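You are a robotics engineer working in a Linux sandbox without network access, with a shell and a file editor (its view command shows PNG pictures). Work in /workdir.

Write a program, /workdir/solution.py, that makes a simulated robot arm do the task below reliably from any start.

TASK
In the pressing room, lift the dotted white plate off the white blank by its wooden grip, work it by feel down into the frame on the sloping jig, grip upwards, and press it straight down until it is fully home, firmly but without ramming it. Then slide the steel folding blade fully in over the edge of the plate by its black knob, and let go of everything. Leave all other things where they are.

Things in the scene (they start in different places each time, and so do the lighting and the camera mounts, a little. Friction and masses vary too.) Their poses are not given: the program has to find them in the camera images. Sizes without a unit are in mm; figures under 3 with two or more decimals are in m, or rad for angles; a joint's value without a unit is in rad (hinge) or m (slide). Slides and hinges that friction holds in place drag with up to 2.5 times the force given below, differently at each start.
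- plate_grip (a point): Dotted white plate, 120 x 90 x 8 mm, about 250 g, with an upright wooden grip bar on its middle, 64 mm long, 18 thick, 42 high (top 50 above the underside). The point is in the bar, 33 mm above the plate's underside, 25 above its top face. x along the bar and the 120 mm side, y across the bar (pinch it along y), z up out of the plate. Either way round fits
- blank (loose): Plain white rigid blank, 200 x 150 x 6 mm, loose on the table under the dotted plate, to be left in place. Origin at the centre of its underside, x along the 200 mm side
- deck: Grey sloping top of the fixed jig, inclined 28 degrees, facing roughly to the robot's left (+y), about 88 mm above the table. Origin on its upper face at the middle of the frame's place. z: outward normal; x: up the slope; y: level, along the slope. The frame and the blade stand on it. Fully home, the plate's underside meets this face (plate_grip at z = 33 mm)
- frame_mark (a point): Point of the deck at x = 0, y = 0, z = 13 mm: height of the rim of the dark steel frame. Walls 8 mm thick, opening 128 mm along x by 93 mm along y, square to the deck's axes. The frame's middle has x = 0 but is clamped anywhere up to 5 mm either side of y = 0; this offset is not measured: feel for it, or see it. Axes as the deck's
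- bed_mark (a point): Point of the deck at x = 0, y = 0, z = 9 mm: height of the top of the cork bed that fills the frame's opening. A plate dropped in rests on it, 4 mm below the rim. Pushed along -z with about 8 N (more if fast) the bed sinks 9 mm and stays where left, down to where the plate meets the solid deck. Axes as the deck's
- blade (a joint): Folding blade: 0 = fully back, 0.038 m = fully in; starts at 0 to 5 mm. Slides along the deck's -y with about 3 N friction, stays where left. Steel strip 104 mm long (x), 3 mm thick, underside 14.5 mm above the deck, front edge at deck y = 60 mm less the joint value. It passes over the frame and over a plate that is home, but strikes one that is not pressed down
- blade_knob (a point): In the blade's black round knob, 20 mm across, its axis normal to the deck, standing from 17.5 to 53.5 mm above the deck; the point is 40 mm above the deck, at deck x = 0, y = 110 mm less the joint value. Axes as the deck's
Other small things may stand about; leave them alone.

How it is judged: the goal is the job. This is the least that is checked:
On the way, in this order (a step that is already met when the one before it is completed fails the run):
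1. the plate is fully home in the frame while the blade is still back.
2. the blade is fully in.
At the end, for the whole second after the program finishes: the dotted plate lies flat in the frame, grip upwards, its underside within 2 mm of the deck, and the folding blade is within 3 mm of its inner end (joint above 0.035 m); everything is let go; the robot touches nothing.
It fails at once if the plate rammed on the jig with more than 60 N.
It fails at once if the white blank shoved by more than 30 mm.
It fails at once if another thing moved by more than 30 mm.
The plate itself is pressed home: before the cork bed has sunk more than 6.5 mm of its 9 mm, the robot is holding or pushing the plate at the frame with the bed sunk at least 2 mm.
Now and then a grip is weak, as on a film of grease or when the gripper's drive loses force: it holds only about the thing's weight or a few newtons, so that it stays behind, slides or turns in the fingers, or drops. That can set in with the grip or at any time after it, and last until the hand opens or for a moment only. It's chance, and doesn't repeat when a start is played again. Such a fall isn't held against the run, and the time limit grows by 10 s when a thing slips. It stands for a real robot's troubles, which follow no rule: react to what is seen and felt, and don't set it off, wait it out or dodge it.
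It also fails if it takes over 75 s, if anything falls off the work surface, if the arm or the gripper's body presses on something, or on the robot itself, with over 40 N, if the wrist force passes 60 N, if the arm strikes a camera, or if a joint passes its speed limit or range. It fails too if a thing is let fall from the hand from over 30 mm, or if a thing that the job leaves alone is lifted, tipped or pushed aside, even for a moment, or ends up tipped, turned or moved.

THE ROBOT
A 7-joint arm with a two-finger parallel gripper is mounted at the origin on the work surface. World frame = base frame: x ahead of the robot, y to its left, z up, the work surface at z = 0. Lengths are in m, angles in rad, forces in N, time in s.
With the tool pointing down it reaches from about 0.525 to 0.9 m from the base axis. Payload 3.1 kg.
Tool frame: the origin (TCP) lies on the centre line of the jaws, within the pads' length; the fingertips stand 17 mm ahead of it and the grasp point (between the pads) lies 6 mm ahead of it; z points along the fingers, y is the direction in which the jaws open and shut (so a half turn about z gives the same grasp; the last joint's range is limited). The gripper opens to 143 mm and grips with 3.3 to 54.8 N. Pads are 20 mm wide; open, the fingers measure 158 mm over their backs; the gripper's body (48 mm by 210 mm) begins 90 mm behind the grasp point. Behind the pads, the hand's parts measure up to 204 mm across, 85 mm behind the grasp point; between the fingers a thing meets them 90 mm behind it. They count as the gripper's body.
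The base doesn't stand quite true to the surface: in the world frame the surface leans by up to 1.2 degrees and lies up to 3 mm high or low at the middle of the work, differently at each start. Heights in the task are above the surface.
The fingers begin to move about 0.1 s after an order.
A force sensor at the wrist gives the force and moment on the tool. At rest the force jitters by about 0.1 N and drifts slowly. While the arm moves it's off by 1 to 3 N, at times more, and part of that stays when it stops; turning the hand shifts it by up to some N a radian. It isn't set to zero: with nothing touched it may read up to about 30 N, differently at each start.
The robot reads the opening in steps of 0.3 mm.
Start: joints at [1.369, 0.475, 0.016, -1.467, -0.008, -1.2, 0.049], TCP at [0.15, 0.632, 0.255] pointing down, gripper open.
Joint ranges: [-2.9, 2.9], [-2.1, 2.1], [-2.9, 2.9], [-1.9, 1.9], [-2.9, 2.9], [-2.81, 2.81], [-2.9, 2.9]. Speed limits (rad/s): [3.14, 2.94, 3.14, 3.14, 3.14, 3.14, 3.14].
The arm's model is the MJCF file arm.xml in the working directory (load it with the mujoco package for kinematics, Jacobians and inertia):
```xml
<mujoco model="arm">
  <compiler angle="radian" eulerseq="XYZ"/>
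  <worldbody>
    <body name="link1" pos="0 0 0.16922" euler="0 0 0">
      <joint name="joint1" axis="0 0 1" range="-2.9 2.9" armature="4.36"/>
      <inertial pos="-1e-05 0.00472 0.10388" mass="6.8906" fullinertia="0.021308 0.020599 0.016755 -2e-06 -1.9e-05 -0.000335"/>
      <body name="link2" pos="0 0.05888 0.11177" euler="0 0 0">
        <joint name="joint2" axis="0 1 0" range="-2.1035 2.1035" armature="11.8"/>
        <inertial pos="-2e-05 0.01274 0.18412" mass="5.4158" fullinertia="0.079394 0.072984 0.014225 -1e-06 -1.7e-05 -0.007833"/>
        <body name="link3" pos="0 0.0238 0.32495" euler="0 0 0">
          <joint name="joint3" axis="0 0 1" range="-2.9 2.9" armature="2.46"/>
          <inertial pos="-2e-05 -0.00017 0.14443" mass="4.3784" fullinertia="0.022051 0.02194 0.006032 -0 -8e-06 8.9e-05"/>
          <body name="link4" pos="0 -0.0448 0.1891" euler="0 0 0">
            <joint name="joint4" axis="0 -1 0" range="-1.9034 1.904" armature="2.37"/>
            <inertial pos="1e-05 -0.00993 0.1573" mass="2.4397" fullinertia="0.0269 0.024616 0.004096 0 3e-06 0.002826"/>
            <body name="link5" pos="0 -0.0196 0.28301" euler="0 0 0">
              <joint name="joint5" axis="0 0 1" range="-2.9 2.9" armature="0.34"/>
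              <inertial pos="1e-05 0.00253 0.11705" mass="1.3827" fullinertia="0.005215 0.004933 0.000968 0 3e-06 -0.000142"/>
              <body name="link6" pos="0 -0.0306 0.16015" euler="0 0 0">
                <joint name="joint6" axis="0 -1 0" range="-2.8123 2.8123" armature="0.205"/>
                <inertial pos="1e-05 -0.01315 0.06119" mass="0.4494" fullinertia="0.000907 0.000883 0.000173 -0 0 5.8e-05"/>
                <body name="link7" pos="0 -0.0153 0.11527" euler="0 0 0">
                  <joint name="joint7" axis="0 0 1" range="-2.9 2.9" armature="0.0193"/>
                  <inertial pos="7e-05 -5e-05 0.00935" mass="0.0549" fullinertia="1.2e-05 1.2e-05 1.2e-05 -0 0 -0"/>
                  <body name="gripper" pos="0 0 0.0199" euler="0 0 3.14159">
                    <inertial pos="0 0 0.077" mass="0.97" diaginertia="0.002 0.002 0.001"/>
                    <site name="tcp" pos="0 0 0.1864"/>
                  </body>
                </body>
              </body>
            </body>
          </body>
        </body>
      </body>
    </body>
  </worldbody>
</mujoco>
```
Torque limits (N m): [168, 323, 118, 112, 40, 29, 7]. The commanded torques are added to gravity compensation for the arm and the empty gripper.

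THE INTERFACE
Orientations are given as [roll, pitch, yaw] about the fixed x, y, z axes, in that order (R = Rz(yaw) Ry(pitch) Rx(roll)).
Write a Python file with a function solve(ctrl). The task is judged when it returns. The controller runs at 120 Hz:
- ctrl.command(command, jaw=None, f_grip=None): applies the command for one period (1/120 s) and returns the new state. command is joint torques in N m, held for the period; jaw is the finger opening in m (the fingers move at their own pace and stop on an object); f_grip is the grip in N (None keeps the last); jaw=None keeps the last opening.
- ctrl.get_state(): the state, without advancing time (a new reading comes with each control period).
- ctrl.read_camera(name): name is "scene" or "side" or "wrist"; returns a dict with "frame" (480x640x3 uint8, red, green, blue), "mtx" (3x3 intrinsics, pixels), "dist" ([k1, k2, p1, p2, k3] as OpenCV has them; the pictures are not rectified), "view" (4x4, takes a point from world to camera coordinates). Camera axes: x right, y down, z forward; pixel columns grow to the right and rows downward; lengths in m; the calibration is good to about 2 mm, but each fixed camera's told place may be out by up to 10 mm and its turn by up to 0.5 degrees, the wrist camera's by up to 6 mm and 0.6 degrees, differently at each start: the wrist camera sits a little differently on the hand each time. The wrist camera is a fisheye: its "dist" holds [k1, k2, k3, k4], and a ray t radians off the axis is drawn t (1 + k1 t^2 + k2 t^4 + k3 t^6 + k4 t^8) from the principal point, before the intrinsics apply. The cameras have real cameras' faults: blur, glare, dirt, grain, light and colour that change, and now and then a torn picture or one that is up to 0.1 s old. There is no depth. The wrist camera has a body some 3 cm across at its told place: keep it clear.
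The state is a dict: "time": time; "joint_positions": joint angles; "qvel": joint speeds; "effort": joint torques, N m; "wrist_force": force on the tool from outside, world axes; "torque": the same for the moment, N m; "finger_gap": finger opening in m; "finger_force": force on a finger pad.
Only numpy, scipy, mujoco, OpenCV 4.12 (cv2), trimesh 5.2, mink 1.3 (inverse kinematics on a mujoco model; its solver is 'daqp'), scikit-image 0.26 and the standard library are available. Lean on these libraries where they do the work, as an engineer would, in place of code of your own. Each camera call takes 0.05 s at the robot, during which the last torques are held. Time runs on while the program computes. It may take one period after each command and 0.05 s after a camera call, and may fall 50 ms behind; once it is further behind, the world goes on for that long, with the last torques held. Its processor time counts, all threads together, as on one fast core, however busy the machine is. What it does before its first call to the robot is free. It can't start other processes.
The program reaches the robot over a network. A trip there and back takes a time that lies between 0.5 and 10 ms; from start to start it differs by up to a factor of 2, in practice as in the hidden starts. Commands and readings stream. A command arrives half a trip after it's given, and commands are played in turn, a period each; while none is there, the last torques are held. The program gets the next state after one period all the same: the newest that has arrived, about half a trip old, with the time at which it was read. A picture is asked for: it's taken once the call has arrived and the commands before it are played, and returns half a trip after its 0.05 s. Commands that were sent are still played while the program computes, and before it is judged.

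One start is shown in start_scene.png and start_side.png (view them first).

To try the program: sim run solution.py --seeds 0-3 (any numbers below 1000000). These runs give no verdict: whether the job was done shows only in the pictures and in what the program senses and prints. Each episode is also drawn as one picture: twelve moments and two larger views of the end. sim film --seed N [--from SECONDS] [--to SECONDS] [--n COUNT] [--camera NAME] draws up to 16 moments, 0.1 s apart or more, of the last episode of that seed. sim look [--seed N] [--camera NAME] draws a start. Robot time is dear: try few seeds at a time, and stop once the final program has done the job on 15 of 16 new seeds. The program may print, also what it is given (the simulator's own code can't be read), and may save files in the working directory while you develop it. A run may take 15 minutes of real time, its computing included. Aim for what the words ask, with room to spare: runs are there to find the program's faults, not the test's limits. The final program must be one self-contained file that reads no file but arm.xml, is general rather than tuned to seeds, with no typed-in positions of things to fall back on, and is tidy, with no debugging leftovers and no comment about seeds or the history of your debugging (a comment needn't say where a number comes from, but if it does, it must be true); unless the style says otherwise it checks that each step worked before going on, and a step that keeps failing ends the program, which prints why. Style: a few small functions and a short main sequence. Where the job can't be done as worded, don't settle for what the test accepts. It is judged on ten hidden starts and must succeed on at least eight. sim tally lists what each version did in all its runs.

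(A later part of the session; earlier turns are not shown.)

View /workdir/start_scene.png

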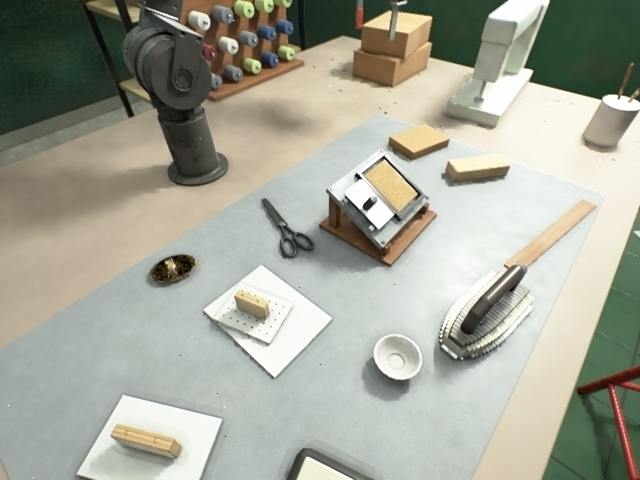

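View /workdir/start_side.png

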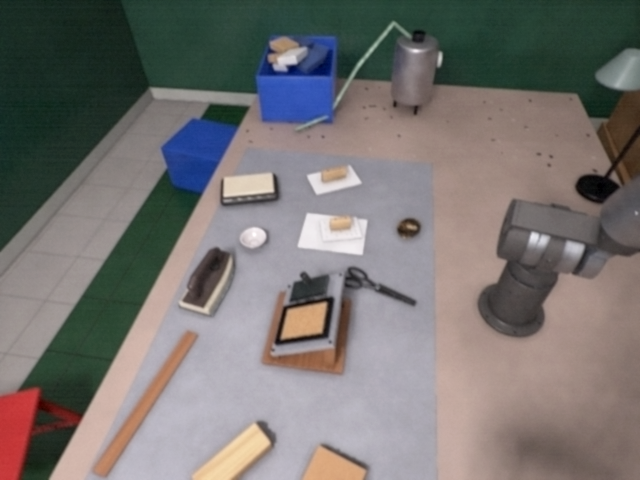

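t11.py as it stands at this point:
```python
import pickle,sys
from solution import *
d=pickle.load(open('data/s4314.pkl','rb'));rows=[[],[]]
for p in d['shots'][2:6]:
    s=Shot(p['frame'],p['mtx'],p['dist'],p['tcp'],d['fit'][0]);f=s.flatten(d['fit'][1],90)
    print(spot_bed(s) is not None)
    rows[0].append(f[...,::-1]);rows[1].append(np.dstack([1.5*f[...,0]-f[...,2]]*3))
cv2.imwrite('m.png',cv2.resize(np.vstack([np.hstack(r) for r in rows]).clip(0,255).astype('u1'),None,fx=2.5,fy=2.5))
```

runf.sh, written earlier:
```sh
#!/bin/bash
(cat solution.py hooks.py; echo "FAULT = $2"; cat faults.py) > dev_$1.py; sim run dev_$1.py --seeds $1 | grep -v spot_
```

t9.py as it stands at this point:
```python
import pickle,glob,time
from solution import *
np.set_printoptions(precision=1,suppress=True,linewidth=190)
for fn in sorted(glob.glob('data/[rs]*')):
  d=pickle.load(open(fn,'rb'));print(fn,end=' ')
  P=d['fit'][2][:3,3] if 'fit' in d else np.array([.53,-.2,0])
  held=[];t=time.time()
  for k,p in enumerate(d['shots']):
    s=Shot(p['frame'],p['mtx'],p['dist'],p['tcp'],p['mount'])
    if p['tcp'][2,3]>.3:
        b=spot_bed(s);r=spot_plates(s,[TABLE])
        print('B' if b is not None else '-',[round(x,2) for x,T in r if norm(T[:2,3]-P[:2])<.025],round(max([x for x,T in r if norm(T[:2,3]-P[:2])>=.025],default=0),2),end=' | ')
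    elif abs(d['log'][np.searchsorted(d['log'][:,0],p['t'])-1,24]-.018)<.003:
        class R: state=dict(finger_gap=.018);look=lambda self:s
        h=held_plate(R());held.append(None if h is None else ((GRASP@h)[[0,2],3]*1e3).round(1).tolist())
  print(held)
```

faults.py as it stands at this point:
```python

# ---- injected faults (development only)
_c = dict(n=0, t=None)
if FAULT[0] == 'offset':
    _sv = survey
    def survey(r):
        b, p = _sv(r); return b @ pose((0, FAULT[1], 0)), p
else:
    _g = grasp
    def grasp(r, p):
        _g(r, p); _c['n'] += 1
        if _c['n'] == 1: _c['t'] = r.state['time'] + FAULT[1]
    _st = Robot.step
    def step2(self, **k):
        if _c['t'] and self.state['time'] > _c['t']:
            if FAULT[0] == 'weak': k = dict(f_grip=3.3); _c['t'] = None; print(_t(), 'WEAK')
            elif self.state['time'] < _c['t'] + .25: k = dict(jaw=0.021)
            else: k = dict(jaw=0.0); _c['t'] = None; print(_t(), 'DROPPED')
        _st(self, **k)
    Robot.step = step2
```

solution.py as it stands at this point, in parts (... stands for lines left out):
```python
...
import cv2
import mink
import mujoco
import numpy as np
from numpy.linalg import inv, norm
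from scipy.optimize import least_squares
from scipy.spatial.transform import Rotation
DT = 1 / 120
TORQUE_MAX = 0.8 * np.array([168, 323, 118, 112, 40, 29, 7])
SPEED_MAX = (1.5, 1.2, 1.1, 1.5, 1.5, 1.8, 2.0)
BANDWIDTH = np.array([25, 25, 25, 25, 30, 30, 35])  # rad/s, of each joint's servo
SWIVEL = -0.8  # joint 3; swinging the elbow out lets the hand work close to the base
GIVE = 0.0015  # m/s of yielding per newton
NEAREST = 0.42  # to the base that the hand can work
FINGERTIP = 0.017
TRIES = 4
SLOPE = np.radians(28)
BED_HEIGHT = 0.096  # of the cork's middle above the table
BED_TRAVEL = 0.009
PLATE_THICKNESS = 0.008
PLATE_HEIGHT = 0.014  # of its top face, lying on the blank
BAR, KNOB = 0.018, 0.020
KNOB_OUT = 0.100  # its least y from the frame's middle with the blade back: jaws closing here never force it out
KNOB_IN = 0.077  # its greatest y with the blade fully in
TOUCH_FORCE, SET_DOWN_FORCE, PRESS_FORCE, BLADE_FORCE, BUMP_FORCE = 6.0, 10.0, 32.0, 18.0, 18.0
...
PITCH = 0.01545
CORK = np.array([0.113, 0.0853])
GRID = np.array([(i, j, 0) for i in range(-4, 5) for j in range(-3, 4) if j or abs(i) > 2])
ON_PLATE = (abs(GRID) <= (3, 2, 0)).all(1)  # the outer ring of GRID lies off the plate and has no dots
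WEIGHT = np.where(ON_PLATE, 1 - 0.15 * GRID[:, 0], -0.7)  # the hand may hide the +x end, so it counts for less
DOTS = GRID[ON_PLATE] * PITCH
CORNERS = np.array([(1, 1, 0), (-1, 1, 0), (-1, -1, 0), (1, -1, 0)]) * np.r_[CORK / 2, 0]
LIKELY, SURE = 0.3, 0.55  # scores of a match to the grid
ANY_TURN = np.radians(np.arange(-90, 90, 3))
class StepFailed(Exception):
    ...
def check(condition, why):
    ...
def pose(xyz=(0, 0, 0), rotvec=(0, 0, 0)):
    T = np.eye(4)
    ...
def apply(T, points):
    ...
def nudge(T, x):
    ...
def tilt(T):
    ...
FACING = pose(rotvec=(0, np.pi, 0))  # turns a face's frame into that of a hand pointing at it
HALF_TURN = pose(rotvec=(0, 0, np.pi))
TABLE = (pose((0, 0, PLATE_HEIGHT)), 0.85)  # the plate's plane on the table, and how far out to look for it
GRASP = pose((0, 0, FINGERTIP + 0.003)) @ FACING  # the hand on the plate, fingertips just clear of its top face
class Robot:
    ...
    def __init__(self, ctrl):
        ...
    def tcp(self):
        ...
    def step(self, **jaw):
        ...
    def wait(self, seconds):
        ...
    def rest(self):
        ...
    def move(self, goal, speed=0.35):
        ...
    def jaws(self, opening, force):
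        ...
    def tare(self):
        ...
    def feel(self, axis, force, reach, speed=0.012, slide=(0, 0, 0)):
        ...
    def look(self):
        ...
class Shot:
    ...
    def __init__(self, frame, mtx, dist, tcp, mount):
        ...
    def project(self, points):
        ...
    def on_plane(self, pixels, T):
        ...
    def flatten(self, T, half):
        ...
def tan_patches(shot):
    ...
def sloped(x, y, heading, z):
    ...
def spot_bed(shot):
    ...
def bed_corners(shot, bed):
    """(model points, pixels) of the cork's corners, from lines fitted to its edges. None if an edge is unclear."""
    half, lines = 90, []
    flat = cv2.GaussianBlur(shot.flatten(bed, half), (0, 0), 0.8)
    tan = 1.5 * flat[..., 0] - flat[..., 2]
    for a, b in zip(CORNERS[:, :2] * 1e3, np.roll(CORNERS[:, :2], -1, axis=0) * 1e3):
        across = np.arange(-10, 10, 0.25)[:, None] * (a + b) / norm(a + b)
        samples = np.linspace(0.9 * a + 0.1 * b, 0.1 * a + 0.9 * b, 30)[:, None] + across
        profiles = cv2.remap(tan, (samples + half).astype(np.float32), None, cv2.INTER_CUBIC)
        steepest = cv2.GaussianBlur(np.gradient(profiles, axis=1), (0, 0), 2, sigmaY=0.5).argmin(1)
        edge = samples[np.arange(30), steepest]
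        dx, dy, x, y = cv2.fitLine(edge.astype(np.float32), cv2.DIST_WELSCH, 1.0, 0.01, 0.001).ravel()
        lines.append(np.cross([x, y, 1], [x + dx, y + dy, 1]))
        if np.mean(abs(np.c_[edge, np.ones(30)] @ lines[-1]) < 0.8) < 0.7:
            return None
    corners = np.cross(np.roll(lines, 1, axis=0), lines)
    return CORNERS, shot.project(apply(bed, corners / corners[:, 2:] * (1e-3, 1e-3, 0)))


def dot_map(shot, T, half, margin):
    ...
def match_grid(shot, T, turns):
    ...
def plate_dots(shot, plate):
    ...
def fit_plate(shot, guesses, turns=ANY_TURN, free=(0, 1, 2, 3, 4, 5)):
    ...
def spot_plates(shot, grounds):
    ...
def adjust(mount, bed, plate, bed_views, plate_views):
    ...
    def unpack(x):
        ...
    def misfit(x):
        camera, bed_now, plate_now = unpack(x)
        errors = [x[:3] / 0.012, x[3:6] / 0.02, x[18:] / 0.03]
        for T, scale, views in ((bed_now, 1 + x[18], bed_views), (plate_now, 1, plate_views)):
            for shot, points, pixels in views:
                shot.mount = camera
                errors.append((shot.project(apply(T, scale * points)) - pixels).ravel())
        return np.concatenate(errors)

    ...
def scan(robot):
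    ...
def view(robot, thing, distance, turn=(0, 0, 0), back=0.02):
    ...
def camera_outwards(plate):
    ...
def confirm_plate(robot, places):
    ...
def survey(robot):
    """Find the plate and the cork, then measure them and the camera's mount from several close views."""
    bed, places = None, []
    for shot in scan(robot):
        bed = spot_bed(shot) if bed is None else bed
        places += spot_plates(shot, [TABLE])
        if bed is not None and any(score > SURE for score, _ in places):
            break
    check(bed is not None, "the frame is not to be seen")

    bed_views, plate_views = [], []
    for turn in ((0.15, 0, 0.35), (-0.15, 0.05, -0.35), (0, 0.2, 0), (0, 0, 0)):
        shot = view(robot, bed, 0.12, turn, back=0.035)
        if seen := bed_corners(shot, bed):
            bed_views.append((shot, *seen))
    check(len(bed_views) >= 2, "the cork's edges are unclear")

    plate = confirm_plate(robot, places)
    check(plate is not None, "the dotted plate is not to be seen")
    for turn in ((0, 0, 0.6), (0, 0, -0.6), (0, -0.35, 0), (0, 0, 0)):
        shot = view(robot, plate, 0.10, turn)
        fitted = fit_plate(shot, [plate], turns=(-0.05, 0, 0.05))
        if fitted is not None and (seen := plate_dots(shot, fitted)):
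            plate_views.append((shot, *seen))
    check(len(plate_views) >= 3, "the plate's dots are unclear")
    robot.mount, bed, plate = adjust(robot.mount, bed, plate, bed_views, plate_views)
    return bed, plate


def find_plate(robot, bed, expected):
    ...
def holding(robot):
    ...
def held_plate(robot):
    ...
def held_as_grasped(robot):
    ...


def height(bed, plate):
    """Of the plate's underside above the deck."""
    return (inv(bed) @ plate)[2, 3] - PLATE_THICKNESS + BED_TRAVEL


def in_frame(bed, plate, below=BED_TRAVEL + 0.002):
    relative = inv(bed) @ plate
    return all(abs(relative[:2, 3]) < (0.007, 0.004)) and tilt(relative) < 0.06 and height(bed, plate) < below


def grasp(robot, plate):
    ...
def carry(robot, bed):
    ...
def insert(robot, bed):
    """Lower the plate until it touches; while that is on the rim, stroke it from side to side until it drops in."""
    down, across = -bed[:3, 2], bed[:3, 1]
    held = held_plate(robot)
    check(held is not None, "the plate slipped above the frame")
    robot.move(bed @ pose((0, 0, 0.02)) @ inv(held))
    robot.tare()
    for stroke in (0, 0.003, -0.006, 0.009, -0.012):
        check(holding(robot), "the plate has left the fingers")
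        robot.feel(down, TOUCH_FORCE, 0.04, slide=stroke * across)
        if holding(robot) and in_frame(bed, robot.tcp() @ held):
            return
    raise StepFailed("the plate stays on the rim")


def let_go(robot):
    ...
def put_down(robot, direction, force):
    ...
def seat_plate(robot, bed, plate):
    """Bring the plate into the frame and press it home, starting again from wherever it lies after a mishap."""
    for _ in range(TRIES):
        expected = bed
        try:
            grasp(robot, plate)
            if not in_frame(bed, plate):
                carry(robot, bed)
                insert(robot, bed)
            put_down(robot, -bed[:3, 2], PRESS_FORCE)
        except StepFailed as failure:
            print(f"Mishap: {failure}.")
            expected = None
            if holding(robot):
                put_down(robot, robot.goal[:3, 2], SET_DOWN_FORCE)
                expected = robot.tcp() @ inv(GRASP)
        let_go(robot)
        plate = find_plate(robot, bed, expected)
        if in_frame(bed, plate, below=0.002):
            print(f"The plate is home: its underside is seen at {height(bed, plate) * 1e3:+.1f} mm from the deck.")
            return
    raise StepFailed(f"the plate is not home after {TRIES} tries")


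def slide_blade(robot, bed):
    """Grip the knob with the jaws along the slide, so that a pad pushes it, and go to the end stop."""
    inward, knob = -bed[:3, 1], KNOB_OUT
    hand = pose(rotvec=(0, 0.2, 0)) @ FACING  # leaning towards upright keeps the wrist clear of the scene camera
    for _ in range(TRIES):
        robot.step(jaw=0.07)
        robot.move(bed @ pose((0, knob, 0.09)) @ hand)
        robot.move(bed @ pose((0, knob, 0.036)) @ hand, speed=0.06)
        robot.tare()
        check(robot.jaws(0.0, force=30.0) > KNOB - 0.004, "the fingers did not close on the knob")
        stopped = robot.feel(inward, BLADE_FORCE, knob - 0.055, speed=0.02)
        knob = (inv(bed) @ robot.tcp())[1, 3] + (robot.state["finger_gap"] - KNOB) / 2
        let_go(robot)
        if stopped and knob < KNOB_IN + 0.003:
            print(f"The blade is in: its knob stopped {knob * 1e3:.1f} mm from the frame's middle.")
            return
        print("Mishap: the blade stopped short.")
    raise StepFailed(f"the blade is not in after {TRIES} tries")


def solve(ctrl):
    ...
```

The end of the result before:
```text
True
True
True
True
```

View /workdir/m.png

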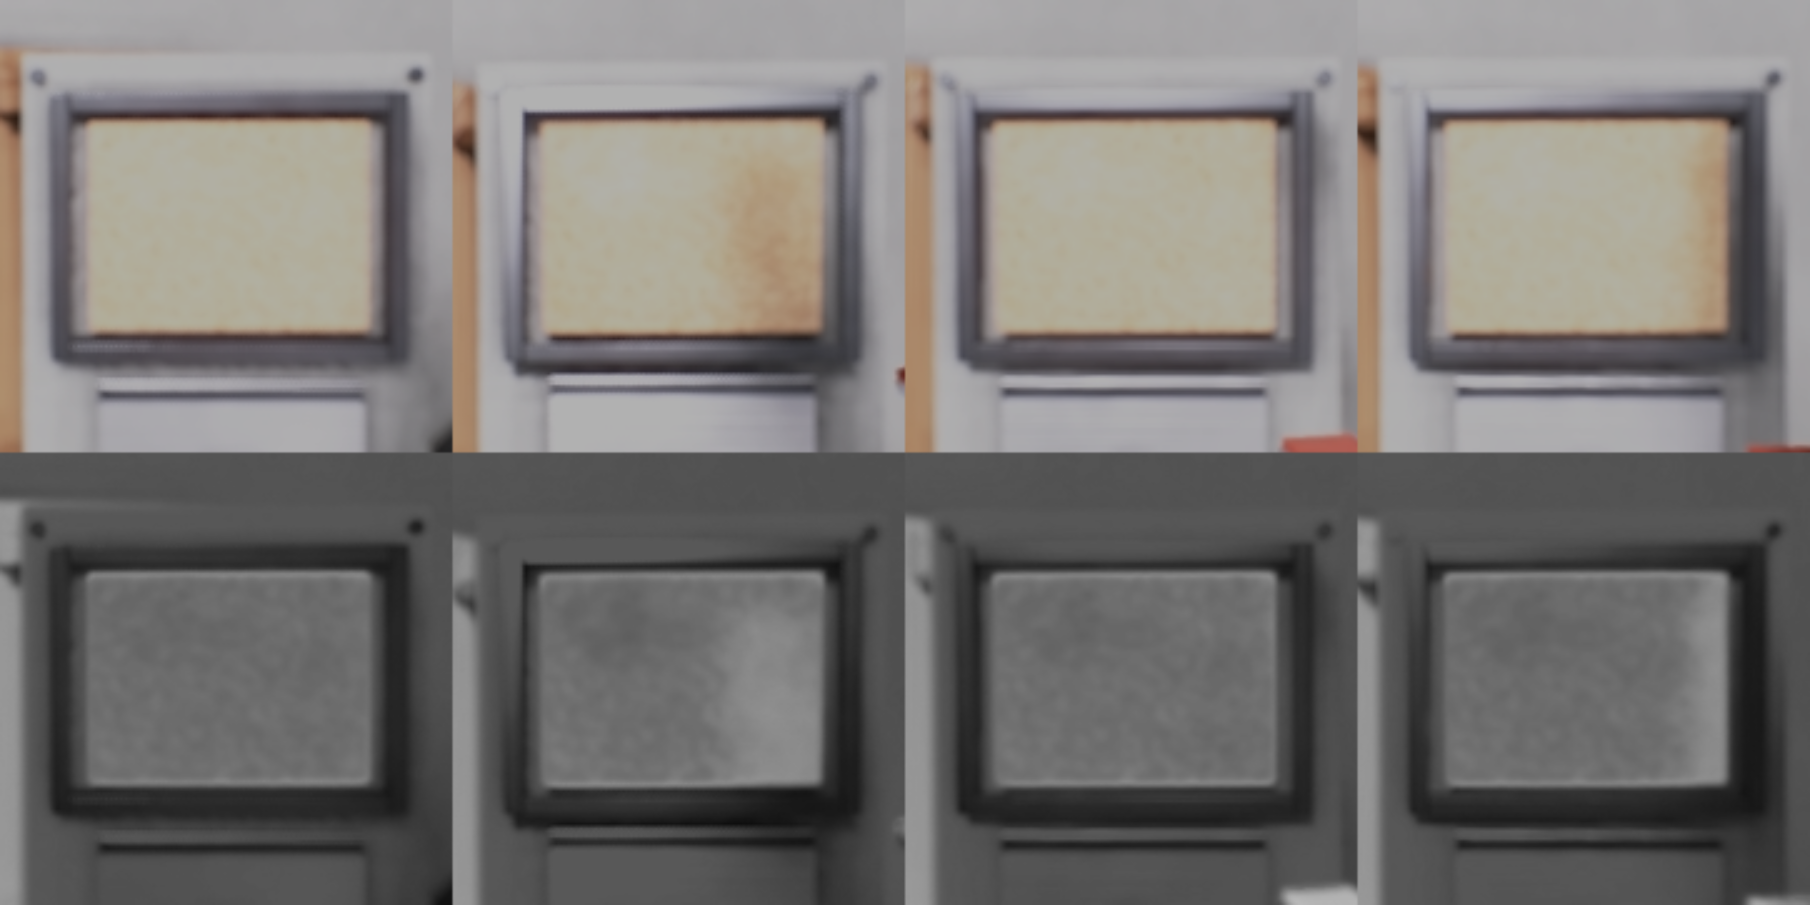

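```bash
cd /workdir; python - <<'E'
s=open('solution.py').read()
def rep(a,b):
    global s
    assert s.count(a)==1,a
    s=s.replace(a,b)
rep('''        if seen := bed_corners(shot, bed):
''','''        rough = spot_bed(shot)
        if seen := bed_corners(shot, bed if rough is None else rough):
''')
rep("tan = 1.5 * flat[..., 0] - flat[..., 2]","tan = KR * flat[..., 0] - flat[..., 2]")
rep("def in_frame(bed, plate, below=BED_TRAVEL + 0.002):","def in_frame(bed, plate, below=BED_TRAVEL + 0.001):")
rep('''        robot.feel(down, TOUCH_FORCE, 0.04, slide=stroke * across)
        if holding(robot) and in_frame(bed, robot.tcp() @ held):
''','''        before = robot.tcp()
        robot.feel(down, TOUCH_FORCE, 0.04, slide=stroke * across)
        # Only a stroke away from the blade shows a wall for certain by falling short.
        met_wall = stroke < 0 and (robot.tcp() - before)[:3, 3] @ across > stroke + 0.002
        if holding(robot) and (met_wall or in_frame(bed, robot.tcp() @ held)):
''')
rep("        expected = bed\n","        pressed, expected = True, bed\n")
rep("            expected = None\n","            pressed, expected = False, None\n")
rep("        if in_frame(bed, plate, below=0.002):\n","        # The firm stop shows that the plate is right down; the picture, that it stopped on the deck and not the rim.\n        if pressed and in_frame(bed, plate, below=BED_TRAVEL / 2):\n")
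open('solution.py','w').write(s)
E
cat > t12.py <<'E'
import pickle,glob,solution as S
from solution import *
np.set_printoptions(precision=2,suppress=True,linewidth=190)
res={}
for fn in sorted(glob.glob('data/[rs]*')):
  d=pickle.load(open(fn,'rb'))
  if 'r3_' in fn or 'fit' not in d: continue
  mk=lambda p,m=d['mount0']:Shot(p['frame'],p['mtx'],p['dist'],p['tcp'],m)
  B=[p for p in d['shots'] if p['tcp'][2,3]<.3][:4];rough=[spot_bed(mk(p)) for p in B]
  P=[]
  for i,s,_,_ in d['sight']:
    if i: sh=mk([p for p in d['shots'] if np.allclose(p['tcp'],s['tcp'])][0]);P.append((sh,*plate_dots(sh,fit_plate(sh,[d['fit'][2]],[0]))))
  print(fn.ljust(20),sum(r is None for r in rough),end=' ')
  for S.KR in (1.0,1.2,1.5):
    V=[(mk(p),*c) for p,r in zip(B,rough) if (c:=bed_corners(mk(p),d['fit'][1] if r is None else r))]
    m,b,_=adjust(d['mount0'],*d['fit'][1:],V,P)
    pl=fit_plate(mk(d['shots'][-1],m),[b]);r=[height(b,pl)*1e3,*((inv(b)@pl)[:2,3]*1e3),np.degrees(tilt(inv(b)@pl))]
    res.setdefault(S.KR,[]).append(r);print(len(V),np.array(r),end=' ')
  print()
for k,v in res.items(): print(k,np.mean(v,0),np.std(v,0))
E
python t12.py
```

```text
data/r10_6338.pkl    0 4 [ 0.48 -3.98 -0.02  0.61] 4 [ 0.26 -3.99  0.03  0.32] 4 [ 0.26 -3.98  0.05  0.39] 
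data/r11_2114.pkl    0 4 [-0.05 -3.86 -0.8   1.08] 4 [-0.   -3.99 -0.85  0.78] 4 [ 0.09 -4.01 -0.87  0.72] 
data/r12_21605.pkl   0 4 [ 0.02 -4.18 -1.03  0.2 ] 4 [-0.09 -4.2  -1.1   0.14] 4 [-0.31 -4.26 -1.07  0.2 ] 
data/r13_2483.pkl    0 4 [ 0.61 -4.36 -0.82  1.66] 4 [ 0.32 -4.32 -0.84  1.73] 4 [ 0.11 -4.24 -0.86  1.77] 
data/r14_2317.pkl    0 4 [-0.1  -4.2  -1.19  0.13] 4 [-0.09 -4.19 -1.15  0.14] 4 [-0.01 -4.21 -1.15  0.27] 
data/r4_15050.pkl    0 4 [-0.04 -4.1  -0.97  0.39] 4 [-0.1  -4.16 -0.97  0.49] 4 [-0.23 -4.13 -0.95  0.45] 
data/r5_1090.pkl     0 4 [-0.15 -4.26 -1.53  0.72] 4 [-0.55 -4.25 -1.58  0.55] 4 [-0.47 -4.27 -1.59  0.52] 
data/r6_21605.pkl    0 4 [-0.25 -4.16 -0.68  0.08] 4 [-0.38 -4.21 -0.76  0.22] 4 [-0.2  -4.24 -0.78  0.29] 
data/r7_6428.pkl     0 4 [ 0.1  -4.29 -1.15  0.69] 4 [ 0.07 -4.38 -1.11  0.85] 4 [ 0.18 -4.42 -1.13  0.83] 
data/r8_16426.pkl    0 4 [ 0.82 -4.26 -1.33  1.23] 4 [ 0.36 -4.27 -1.41  0.73] 4 [-0.08 -4.26 -1.4   0.33] 
data/r9_28554.pkl    0 4 [ 0.28 -3.97 -0.91  0.29] 4 [ 0.24 -4.03 -0.87  0.27] 4 [ 0.29 -4.1  -0.91  0.56] 
data/s13970.pkl      0 4 [-1.1  -4.06 -1.52  0.54] 4 [-1.22 -4.18 -1.49  0.3 ] 4 [-1.36 -4.15 -1.51  0.47] 
data/s22087.pkl      0 4 [-0.81 -4.23 -1.55  0.5 ] 4 [-0.87 -4.25 -1.59  0.44] 4 [-0.88 -4.27 -1.58  0.41] 
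data/s27141.pkl      0 4 [ 0.19 -4.2  -0.81  0.08] 4 [ 0.11 -4.2  -0.78  0.23] 4 [ 0.07 -4.23 -0.78  0.24] 
data/s4314.pkl       0 2 [ 0.6  -4.94 -0.07  4.3 ] 2 [-1.12 -4.26 -0.17  2.38] 1 [-11.61  -2.76  -0.33   3.79] 
data/s4578.pkl       0 4 [-0.86 -4.12 -0.69  0.75] 4 [-1.64 -3.95 -0.66  0.71] 4 [-2.11 -3.8  -0.64  0.47] 
1.0 [-0.02 -4.2  -0.94  0.83] [0.53 0.23 0.44 0.99]
1.2 [-0.29 -4.18 -0.96  0.64] [0.59 0.12 0.44 0.59]
1.5 [-1.02 -4.08 -0.97  0.73] [2.8  0.37 0.43 0.87]
```

```bash
cd /workdir; cat > t11.py <<'E'
import pickle,sys,solution as S
from solution import *
np.set_printoptions(precision=0,suppress=True,linewidth=220)
d=pickle.load(open('data/s4314.pkl','rb'));rows=[[],[]];S.KR=1.0
for p in d['shots'][2:6]:
    s=Shot(p['frame'],p['mtx'],p['dist'],p['tcp'],d['mount0']);b=spot_bed(s);f=s.flatten(b,90)
    t=f[...,0]-f[...,2];c=bed_corners(s,b);print(c and (s.on_plane(c[1],b)*1e3)[:,:2].ravel())
    print(t[85:95,20:45].mean(0),f[85:95,20:45,0].mean(0))
    rows[0].append(f[...,::-1]);rows[1].append(np.dstack([t*3+60]*3))
cv2.imwrite('m.png',cv2.resize(np.vstack([np.hstack(r) for r in rows]).clip(0,255).astype('u1'),None,fx=2.5,fy=2.5))
E
python t11.py
```

View /workdir/m.png

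```text
[ 56.  43. -55.  43. -56. -43.  56. -43.]
[-5. -7. -6. -5. -4. -4. -2.  0.  3.  5.  6.  5.  5.  7. 11. 17. 22. 23. 23. 22. 22. 22. 22. 22. 23.] [133. 113.  99.  93.  95.  96.  94.  94. 101. 116. 131. 142. 149. 152. 157. 168. 175. 177. 177. 177. 177. 177. 177. 177. 177.]
None
[ -3.  -4.  -5.  -6.  -7.  -9. -10. -10.  -6.   0.   5.   6.   6.   8.  12.  17.  22.  24.  25.  25.  25.  24.  24.  25.  26.] [154. 156. 159. 164. 165. 160. 152. 133. 107. 100. 118. 136. 147. 153. 161. 170. 175. 177. 177. 177. 177. 177. 177. 177. 177.]
None
[-6. -7. -7. -7. -7. -6. -6. -3. -0.  5.  8.  9.  9. 10. 12. 17. 21. 23. 24. 25. 24. 23. 23. 24. 25.] [140. 122. 109. 109. 111. 108. 102.  91.  79.  73.  83. 107. 126. 144. 159. 170. 175. 177. 177. 177. 177. 177. 177. 177. 177.]
[ 55.  43. -56.  43. -56. -43.  55. -43.]
[-6. -8. -8. -8. -9. -8. -6. -2.  2.  5.  6.  5.  5.  8. 13. 18. 21. 22. 22. 22. 21. 21. 21. 23. 23.] [138. 125. 122. 126. 125. 120. 114. 108. 110. 124. 140. 152. 158. 162. 169. 175. 177. 177. 177. 177. 177. 177. 177. 177. 177.]
```

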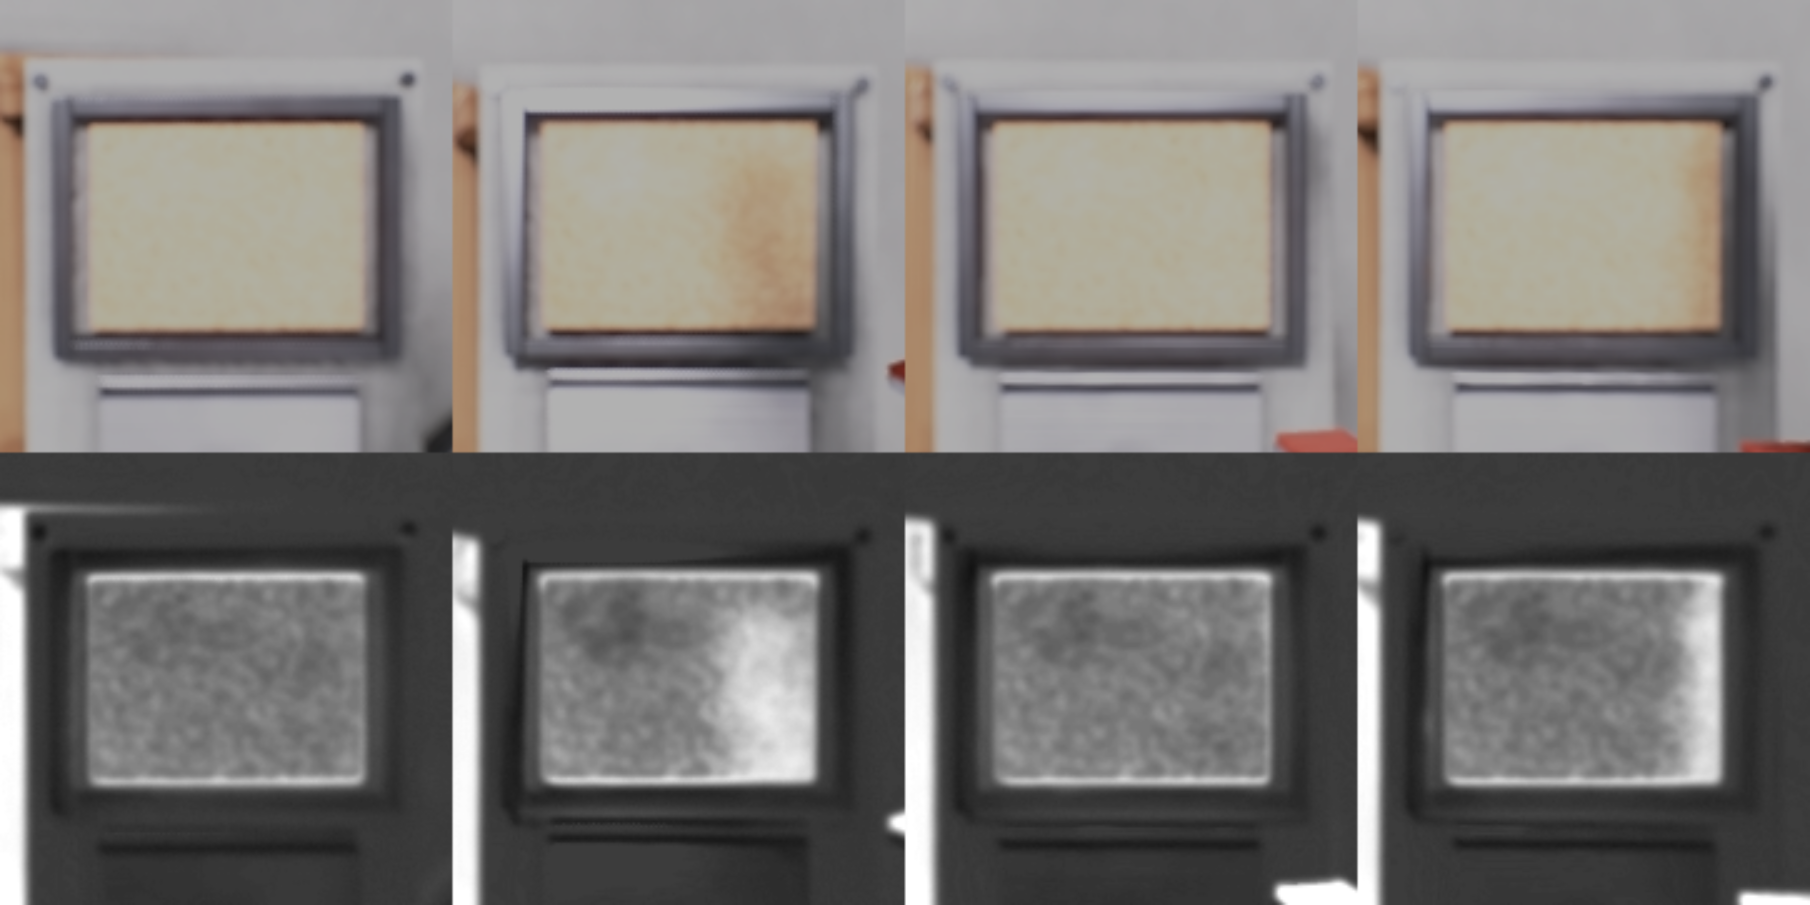

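```bash
cd /workdir; python - <<'E'
s=open('solution.py').read()
def rep(a,b):
    global s
    assert s.count(a)==1,a
    s=s.replace(a,b)
rep("    tan = KR * flat[..., 0] - flat[..., 2]\n","    tan = KR * flat[..., 0] - flat[..., 2]\n    tan = np.maximum(tan, 0.35 * np.median(tan[60:-60, 60:-60]))  # hides the fainter edges of the frame's walls\n")
rep("        errors = [x[:3] / 0.012, x[3:6] / 0.02, x[18:] / 0.03]\n","        off_slope = plate_now[:3, 2] @ bed_now[:3, :2] - (np.sin(SLOPE), 0)  # the plate shows how the table leans\n        errors = [x[:3] / 0.012, x[3:6] / 0.02, x[18:] / 0.03, off_slope / 0.01]\n")
open('solution.py','w').write(s)
E
sed -i 's/(1.0,1.2,1.5)/(1.0,1.1,1.2)/' t12.py; python t12.py
```

```text
data/r10_6338.pkl    0 4 [ 0.55 -3.98  0.13  0.56] 4 [ 0.22 -3.97  0.21  0.59] 4 [-0.29 -3.93  0.14  0.36] 
data/r11_2114.pkl    0 4 [ 0.04 -4.12 -0.78  0.57] 4 [-0.04 -4.16 -0.8   0.43] 4 [-0.23 -4.1  -0.82  0.27] 
data/r12_21605.pkl   0 4 [ 0.02 -4.3  -0.98  0.44] 4 [ 0.08 -4.33 -0.97  0.45] 4 [ 0.03 -4.34 -0.94  0.59] 
data/r13_2483.pkl    0 4 [ 1.19 -4.26 -0.72  2.12] 4 [ 0.86 -4.14 -0.76  1.21] 4 [ 0.08 -4.19 -0.89  0.91] 
data/r14_2317.pkl    0 4 [ 0.22 -4.23 -1.17  0.34] 4 [ 0.23 -4.21 -1.17  0.3 ] 4 [ 0.26 -4.2  -1.16  0.29] 
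data/r4_15050.pkl    0 4 [ 0.05 -4.21 -0.82  0.17] 4 [-0.01 -4.2  -0.84  0.17] 4 [ 0.01 -4.19 -0.88  0.3 ] 
data/r5_1090.pkl     0 4 [-0.24 -4.21 -1.54  0.88] 4 [-0.16 -4.36 -1.56  0.63] 4 [-0.46 -4.36 -1.57  0.55] 
data/r6_21605.pkl    0 4 [-0.28 -4.21 -0.65  0.4 ] 4 [-0.48 -4.31 -0.66  0.49] 4 [-0.29 -4.32 -0.67  0.54] 
data/r7_6428.pkl     0 4 [-0.14 -4.33 -1.05  0.5 ] 4 [-0.03 -4.29 -1.16  0.61] 4 [ 0.09 -4.27 -1.27  0.53] 
data/r8_16426.pkl    0 4 [ 0.51 -4.09 -1.38  0.78] 4 [ 0.17 -4.15 -1.4   0.59] 4 [ 0.05 -4.09 -1.36  0.57] 
data/r9_28554.pkl    0 4 [ 0.47 -4.07 -0.84  0.66] 4 [ 0.34 -4.08 -0.81  0.67] 4 [ 0.26 -4.11 -0.82  0.6 ] 
data/s13970.pkl      0 4 [-0.44 -4.23 -1.4   0.58] 4 [-0.44 -4.18 -1.39  0.49] 4 [-0.52 -4.13 -1.52  0.36] 
data/s22087.pkl      0 4 [-0.88 -4.22 -1.48  0.55] 4 [-0.97 -4.2  -1.5   0.68] 4 [-0.94 -4.22 -1.53  0.68] 
data/s27141.pkl      0 4 [ 0.09 -4.29 -0.82  0.21] 4 [-0.15 -4.35 -0.72  0.21] 4 [ 0.07 -4.23 -0.68  0.26] 
data/s4314.pkl       0 4 [-2.34 -3.82 -0.13  0.94] 4 [-2.28 -3.82 -0.15  0.92] 2 [-1.69 -4.05  0.01  1.1 ] 
data/s4578.pkl       0 4 [-1.13 -4.09 -0.7   0.55] 4 [-1.07 -4.1  -0.62  0.39] 4 [-0.54 -4.07 -0.67  0.44] 
1.0 [-0.15 -4.17 -0.9   0.64] [0.78 0.13 0.44 0.43]
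1.1 [-0.23 -4.18 -0.89  0.55] [0.7  0.14 0.46 0.25]
1.2 [-0.26 -4.17 -0.91  0.52] [0.49 0.11 0.48 0.23]
```

```bash
cd /workdir; sed -i 's/KR \* flat/1.1 * flat/' solution.py; awk 'length>120' solution.py; sed -i 's/pose((0, FAULT\[1\], 0))/pose(FAULT[1])/' faults.py; ./runf.sh 306 "('offset',(0,-0.003,-0.003))"; sim run solution.py --seeds 302
```

```text
seed 306: ran (36.6 s, 0.62 s of it while the program computed)
  peaks (forces smoothed over 0.04 s; joint_speed as a share of its limit): {'wrist_N': 34.33, 'joint_speed': 0.51}
  printed:
     16.2 adjust n [4, 4, 4, 4, 30, 25, 26, 27] mount [-1.1 -3.   0.4 -0.3 -0.6 -0.3] [array([ 542.3, -181.7,   95.9,   -1.4,  -27.8, -169.1]), array([493.8, 172. ,  20.1,  -0.9,  -0.7, 159.6])] from [491.2 168.4  21.1  -0.4  -0.4 159.5]
    data/s2858.pkl
     18.4   jaws 0.0 gap 17.8 peak 1.8
     19.1 held_plate [-0.4  0.3 -0.3  0.  -0.5 -0. ] 15
     20.4 held_plate [-0.4  0.2 -0.1  0.  -0.2  0. ] 18
     22.6 held_plate [-0.4  0.2 -0.  -0.  -0.4  0. ] 16
     24.0   feel 6.0 True peak 6.7 tcp in bed [ 0.5 -3.2 31.6  0.   0.4 -0. ] F [-0.9   0.55  6.44]
     25.1   feel 6.0 True peak 8.5 tcp in bed [ 0.8  0.3 27.7  0.1  0.4 -0. ] F [-0.78 -0.15  6.61]
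     26.3   feel 6.0 True peak 11.7 tcp in bed [ 0.7 -1.4 27.6  0.1  0.5 -0. ] F [1.1  8.31 7.11]
     27.9   feel 32.0 True peak 37.1 tcp in bed [ 1.3 -0.8 18.4  0.1  0.4 -0.1] F [ 0.32 -3.92 31.33]
     28.4   feel 0 True peak 30.4 tcp in bed [ 0.2 -1.3 20.8  0.   0.6  0.1] F [-0.12  1.11 -0.  ]
     28.8   jaws 0.05 gap 50.1 peak 3.1
     30.2 plate in bed [-4.2 -1.1 -1.3 -0.3 -0.8 -0. ]
     30.2 find_plate [ 545.2 -179.9   92.9   -1.6  -28.6 -169.1]
    The plate is home: its underside is seen at +2.7 mm from the deck.
     32.5   jaws 0.0 gap 19.5 peak 9.9
     34.1   feel 18.0 True peak 20.9 tcp in bed [ 0.2 75.7 33.   0.5 11.5 -0. ] F [ 1.7  20.22 -3.36]
     34.5   jaws 0.05 gap 50.1 peak 21.8
    The blade is in: its knob stopped 78.5 mm from the frame's middle.
     35.3 end
    data/s2858.pkl
seed 306 drawn, picture: /workdir/pics/film_44_306.png
1 run
seed 302: ran (35.63 s, 0.5 s of it while the program computed)
  peaks (forces smoothed over 0.04 s; joint_speed as a share of its limit): {'wrist_N': 34.5, 'joint_speed': 0.52}
  printed:
    The plate is home: its underside is seen at -0.7 mm from the deck.
    The blade is in: its knob stopped 69.5 mm from the frame's middle.
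seed 302 drawn, picture: /workdir/pics/film_45_302.png
1 run
```

```bash
cd /workdir; sed -i 's/KNOB_IN + 0.003/KNOB_IN + 0.005/' solution.py; sim run solution.py --seeds 400-407 | grep -v drawn
```

```text
seed 400: ran (35.88 s, 0.62 s of it while the program computed)
  peaks (forces smoothed over 0.04 s; joint_speed as a share of its limit): {'wrist_N': 34.76, 'joint_speed': 0.53}
  printed:
    The plate is home: its underside is seen at -0.6 mm from the deck.
    The blade is in: its knob stopped 72.4 mm from the frame's middle.
seed 401: ran (37.77 s, 0.83 s of it while the program computed)
  peaks (forces smoothed over 0.04 s; joint_speed as a share of its limit): {'wrist_N': 34.64, 'joint_speed': 0.53}
  printed:
    The plate is home: its underside is seen at -0.2 mm from the deck.
    The blade is in: its knob stopped 70.5 mm from the frame's middle.
seed 402: ran (37.48 s, 0.75 s of it while the program computed)
  peaks (forces smoothed over 0.04 s; joint_speed as a share of its limit): {'wrist_N': 33.67, 'joint_speed': 0.52}
  printed:
    The plate is home: its underside is seen at -0.0 mm from the deck.
    The blade is in: its knob stopped 72.7 mm from the frame's middle.
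seed 403: ran (35.93 s, 0.66 s of it while the program computed)
  peaks (forces smoothed over 0.04 s; joint_speed as a share of its limit): {'wrist_N': 34.15, 'joint_speed': 0.52}
  printed:
    The plate is home: its underside is seen at -0.8 mm from the deck.
    The blade is in: its knob stopped 73.7 mm from the frame's middle.
seed 404: ran (42.45 s, 1.36 s of it while the program computed)
  peaks (forces smoothed over 0.04 s; joint_speed as a share of its limit): {'wrist_N': 33.93, 'joint_speed': 0.53}
  printed:
    The plate is home: its underside is seen at -0.0 mm from the deck.
    The blade is in: its knob stopped 68.8 mm from the frame's middle.
seed 405: ran (35.45 s, 0.68 s of it while the program computed)
  peaks (forces smoothed over 0.04 s; joint_speed as a share of its limit): {'wrist_N': 34.15, 'joint_speed': 0.52}
  printed:
    The plate is home: its underside is seen at -0.5 mm from the deck.
    The blade is in: its knob stopped 73.4 mm from the frame's middle.
seed 406: ran (44.14 s, 0.65 s of it while the program computed)
  peaks (forces smoothed over 0.04 s; joint_speed as a share of its limit): {'wrist_N': 33.35, 'joint_speed': 0.53}
  printed:
    Mishap: the plate slipped on being lifted.
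    The plate is home: its underside is seen at +0.1 mm from the deck.
    The blade is in: its knob stopped 76.2 mm from the frame's middle.
seed 407: ran (37.48 s, 0.86 s of it while the program computed)
  peaks (forces smoothed over 0.04 s; joint_speed as a share of its limit): {'wrist_N': 34.28, 'joint_speed': 0.53}
  printed:
    The plate is home: its underside is seen at -0.2 mm from the deck.
    The blade is in: its knob stopped 70.6 mm from the frame's middle.
8 run
```

```bash
cd /workdir; sim run solution.py --seeds 408-415 | grep -v drawn; sim tally | tail -3; python - <<'E'
import cv2,glob,numpy as np
ims=[cv2.putText(cv2.imread(glob.glob(f'pics/film_*_{s}.png')[0])[675+60:1010,90:510].copy(),str(s),(5,25),0,.8,(0,0,255),2) for s in range(400,416)]
cv2.imwrite('m.png',np.vstack([np.hstack(ims[i:i+4]) for i in range(0,16,4)]))
E
```

View /workdir/m.png

```text
seed 408: ran (37.79 s, 0.93 s of it while the program computed)
  peaks (forces smoothed over 0.04 s; joint_speed as a share of its limit): {'wrist_N': 34.77, 'joint_speed': 0.53}
  printed:
    The plate is home: its underside is seen at -0.6 mm from the deck.
    The blade is in: its knob stopped 69.1 mm from the frame's middle.
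seed 409: ran (37.54 s, 0.82 s of it while the program computed)
  peaks (forces smoothed over 0.04 s; joint_speed as a share of its limit): {'wrist_N': 33.86, 'joint_speed': 0.53}
  printed:
    The plate is home: its underside is seen at -0.7 mm from the deck.
    The blade is in: its knob stopped 70.0 mm from the frame's middle.
seed 410: ran (37.93 s, 0.96 s of it while the program computed)
  peaks (forces smoothed over 0.04 s; joint_speed as a share of its limit): {'wrist_N': 34.48, 'joint_speed': 0.53}
  printed:
    The plate is home: its underside is seen at -0.1 mm from the deck.
    The blade is in: its knob stopped 67.5 mm from the frame's middle.
seed 411: ran (35.61 s, 0.59 s of it while the program computed)
  peaks (forces smoothed over 0.04 s; joint_speed as a share of its limit): {'wrist_N': 35.04, 'joint_speed': 0.52}
  printed:
    The plate is home: its underside is seen at -0.4 mm from the deck.
    The blade is in: its knob stopped 73.0 mm from the frame's middle.
seed 412: ran (38.02 s, 0.72 s of it while the program computed)
  peaks (forces smoothed over 0.04 s; joint_speed as a share of its limit): {'wrist_N': 34.52, 'joint_speed': 0.52}
  printed:
    The plate is home: its underside is seen at -1.0 mm from the deck.
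    The blade is in: its knob stopped 70.7 mm from the frame's middle.
seed 413: ran (37.38 s, 0.72 s of it while the program computed)
  peaks (forces smoothed over 0.04 s; joint_speed as a share of its limit): {'wrist_N': 34.37, 'joint_speed': 0.53}
  printed:
    The plate is home: its underside is seen at -0.5 mm from the deck.
    The blade is in: its knob stopped 73.1 mm from the frame's middle.
seed 414: ran (37.58 s, 0.87 s of it while the program computed)
  peaks (forces smoothed over 0.04 s; joint_speed as a share of its limit): {'wrist_N': 34.55, 'joint_speed': 0.53}
  printed:
    The plate is home: its underside is seen at +0.3 mm from the deck.
    The blade is in: its knob stopped 69.4 mm from the frame's middle.
seed 415: ran (37.83 s, 0.86 s of it while the program computed)
  peaks (forces smoothed over 0.04 s; joint_speed as a share of its limit): {'wrist_N': 33.94, 'joint_speed': 0.53}
  printed:
    The plate is home: its underside is seen at -0.5 mm from the deck.
    The blade is in: its knob stopped 72.6 mm from the frame's middle.
8 run
version 18, dev_306.py: 1 runs, on seeds 306; peak wrist force 34 N, highest fall 0 mm, largest shift of a thing to be left alone 0 mm
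version 19, solution.py: 1 runs, on seeds 302; peak wrist force 34 N, highest fall 1 mm, largest shift of a thing to be left alone 0 mm
version 20, solution.py as it stands: 16 runs, on seeds 400-415; peak wrist force 35 N, highest fall 1 mm, largest shift of a thing to be left alone 0 mm
```

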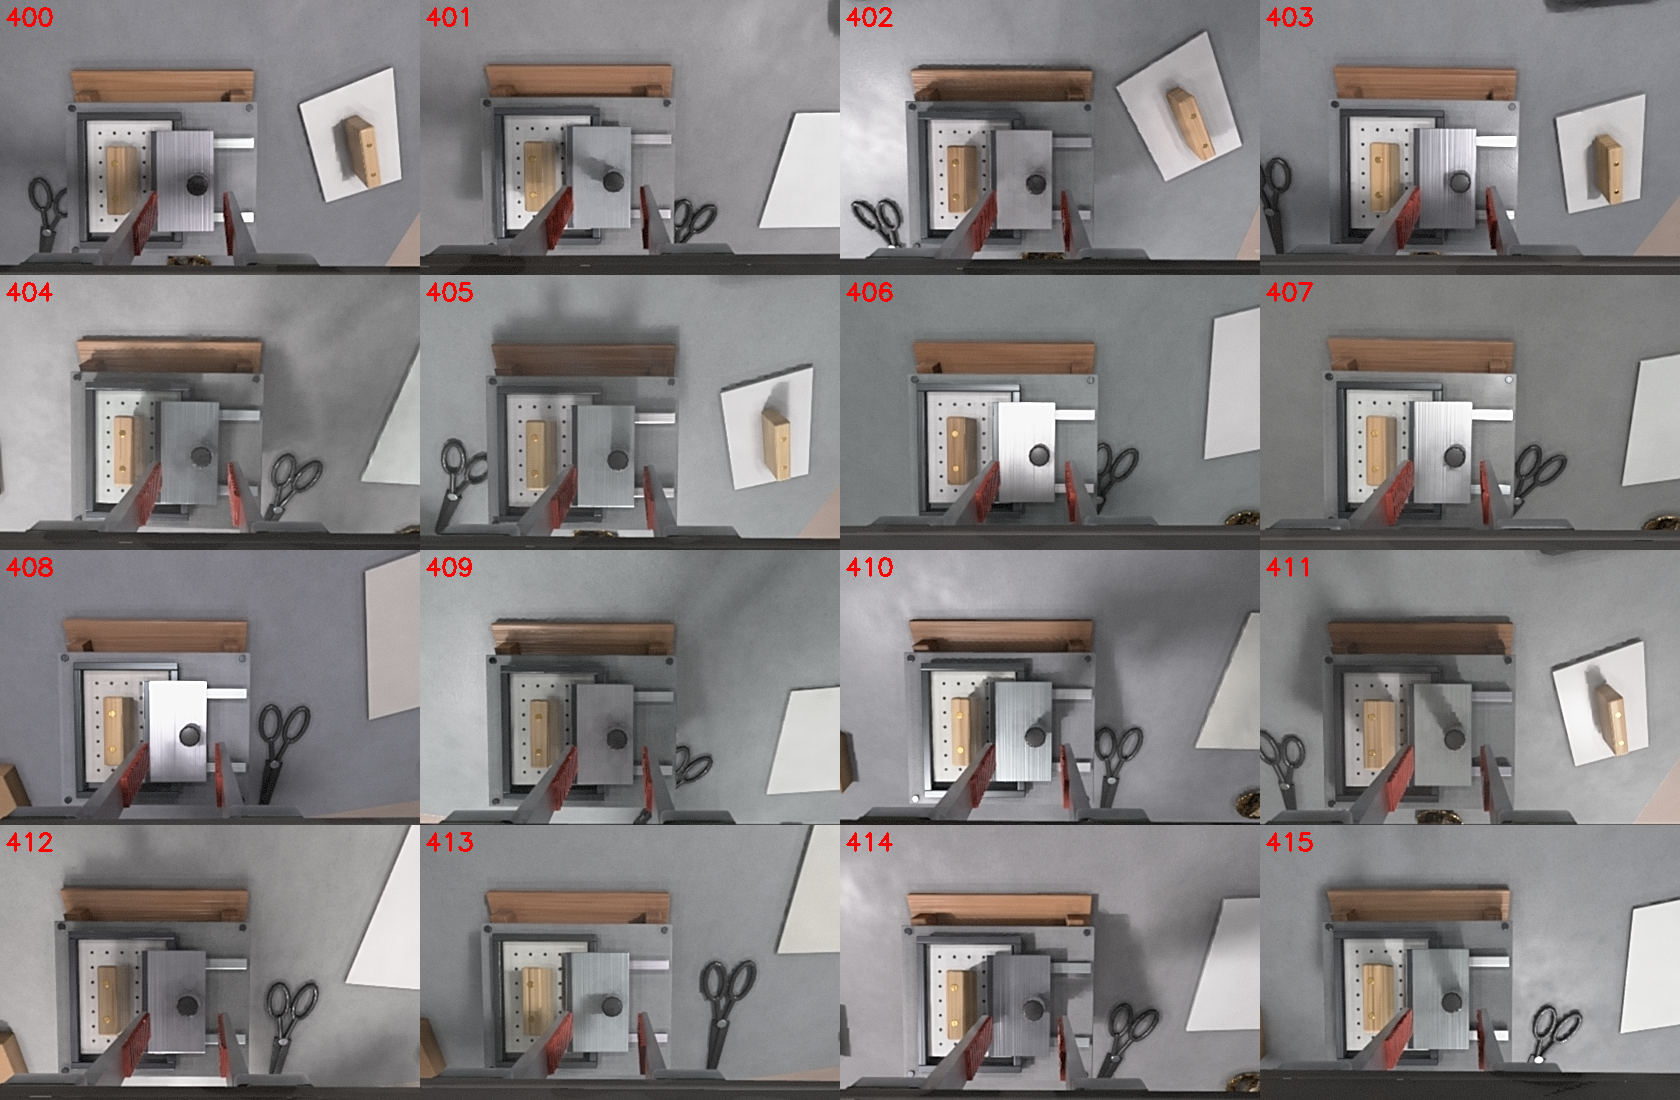

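```bash
cd /workdir; grep -n -i -E "seed|debug|pickle|open\(|KR" solution.py; grep -n "#" solution.py | cut -c1-170; sed -n '/^def seat_plate/,$p' solution.py; mkdir -p devtools; mv t[0-9]*.py dev*.py hooks.py faults.py runf.sh fake.py grab.py collect.py *_part.py old_solution.py calib.py recal.py plot.py show.py m*.png devtools/; ls; wc -l solution.py
```

```text
17:BANDWIDTH = np.array([25, 25, 25, 25, 30, 30, 35])  # rad/s, of each joint's servo
18:SWIVEL = -0.8  # joint 3; swinging the elbow out lets the hand work close to the base
19:GIVE = 0.0015  # m/s of yielding per newton
20:NEAREST = 0.42  # to the base that the hand can work
25:BED_HEIGHT = 0.096  # of the cork's middle above the table
28:PLATE_HEIGHT = 0.014  # of its top face, lying on the blank
30:KNOB_OUT = 0.100  # its least y from the frame's middle with the blade back: jaws closing here never force it out
31:KNOB_IN = 0.077  # its greatest y with the blade fully in
34:# The dot pitch and the cork's size were measured in the wrist camera's pictures.
38:ON_PLATE = (abs(GRID) <= (3, 2, 0)).all(1)  # the outer ring of GRID lies off the plate and has no dots
39:WEIGHT = np.where(ON_PLATE, 1 - 0.15 * GRID[:, 0], -0.7)  # the hand may hide the +x end, so it counts for less
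42:LIKELY, SURE = 0.3, 0.55  # scores of a match to the grid
73:FACING = pose(rotvec=(0, np.pi, 0))  # turns a face's frame into that of a hand pointing at it
75:TABLE = (pose((0, 0, PLATE_HEIGHT)), 0.85)  # the plate's plane on the table, and how far out to look for it
76:GRASP = pose((0, 0, FINGERTIP + 0.003)) @ FACING  # the hand on the plate, fingertips just clear of its top face
79:# ---------------------------------------------------------------- the robot
194:# ---------------------------------------------------------------- seeing
269:    tan = np.maximum(tan, 0.35 * np.median(tan[60:-60, 60:-60]))  # hides the fainter edges of the frame's walls
364:        off_slope = plate_now[:3, 2] @ bed_now[:3, :2] - (np.sin(SLOPE), 0)  # the plate shows how the table leans
378:# ---------------------------------------------------------------- the steps
522:        # Only a stroke away from the blade shows a wall for certain by falling short.
558:        # The firm stop shows that the plate is right down; the picture, that it stopped on the deck and not the rim.
568:    hand = pose(rotvec=(0, 0.2, 0)) @ FACING  # leaning towards upright keeps the wrist clear of the scene camera
def seat_plate(robot, bed, plate):
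    """Bring the plate into the frame and press it home, starting again from wherever it lies after a mishap."""
    for _ in range(TRIES):
        pressed, expected = True, bed
        try:
            grasp(robot, plate)
            if not in_frame(bed, plate):
                carry(robot, bed)
                insert(robot, bed)
            put_down(robot, -bed[:3, 2], PRESS_FORCE)
        except StepFailed as failure:
            print(f"Mishap: {failure}.")
            pressed, expected = False, None
            if holding(robot):
                put_down(robot, robot.goal[:3, 2], SET_DOWN_FORCE)
                expected = robot.tcp() @ inv(GRASP)
        let_go(robot)
        plate = find_plate(robot, bed, expected)
        # The firm stop shows that the plate is right down; the picture, that it stopped on the deck and not the rim.
        if pressed and in_frame(bed, plate, below=BED_TRAVEL / 2):
            print(f"The plate is home: its underside is seen at {height(bed, plate) * 1e3:+.1f} mm from the deck.")
            return
    raise StepFailed(f"the plate is not home after {TRIES} tries")


def slide_blade(robot, bed):
    """Grip the knob with the jaws along the slide, so that a pad pushes it, and go to the end stop."""
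    inward, knob = -bed[:3, 1], KNOB_OUT
    hand = pose(rotvec=(0, 0.2, 0)) @ FACING  # leaning towards upright keeps the wrist clear of the scene camera
    for _ in range(TRIES):
        robot.step(jaw=0.07)
        robot.move(bed @ pose((0, knob, 0.09)) @ hand)
        robot.move(bed @ pose((0, knob, 0.036)) @ hand, speed=0.06)
        robot.tare()
        check(robot.jaws(0.0, force=30.0) > KNOB - 0.004, "the fingers did not close on the knob")
        stopped = robot.feel(inward, BLADE_FORCE, knob - 0.055, speed=0.02)
        knob = (inv(bed) @ robot.tcp())[1, 3] + (robot.state["finger_gap"] - KNOB) / 2
        let_go(robot)
        if stopped and knob < KNOB_IN + 0.005:
            print(f"The blade is in: its knob stopped {knob * 1e3:.1f} mm from the frame's middle.")
            return
        print("Mishap: the blade stopped short.")
    raise StepFailed(f"the blade is not in after {TRIES} tries")


def solve(ctrl):
    robot = Robot(ctrl)
    try:
        try:
            bed, plate = survey(robot)
        except StepFailed as failure:
            print(f"Looking once more: {failure}.")
            bed, plate = survey(robot)
        seat_plate(robot, bed, plate)
        slide_blade(robot, bed)
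    except StepFailed as failure:
        print(f"Giving up: {failure}.")
    robot.wait(0.2)
    robot.rest()
arm.xml
data
devtools
pics
solution.py
start_scene.png
start_side.png
598 solution.py
```

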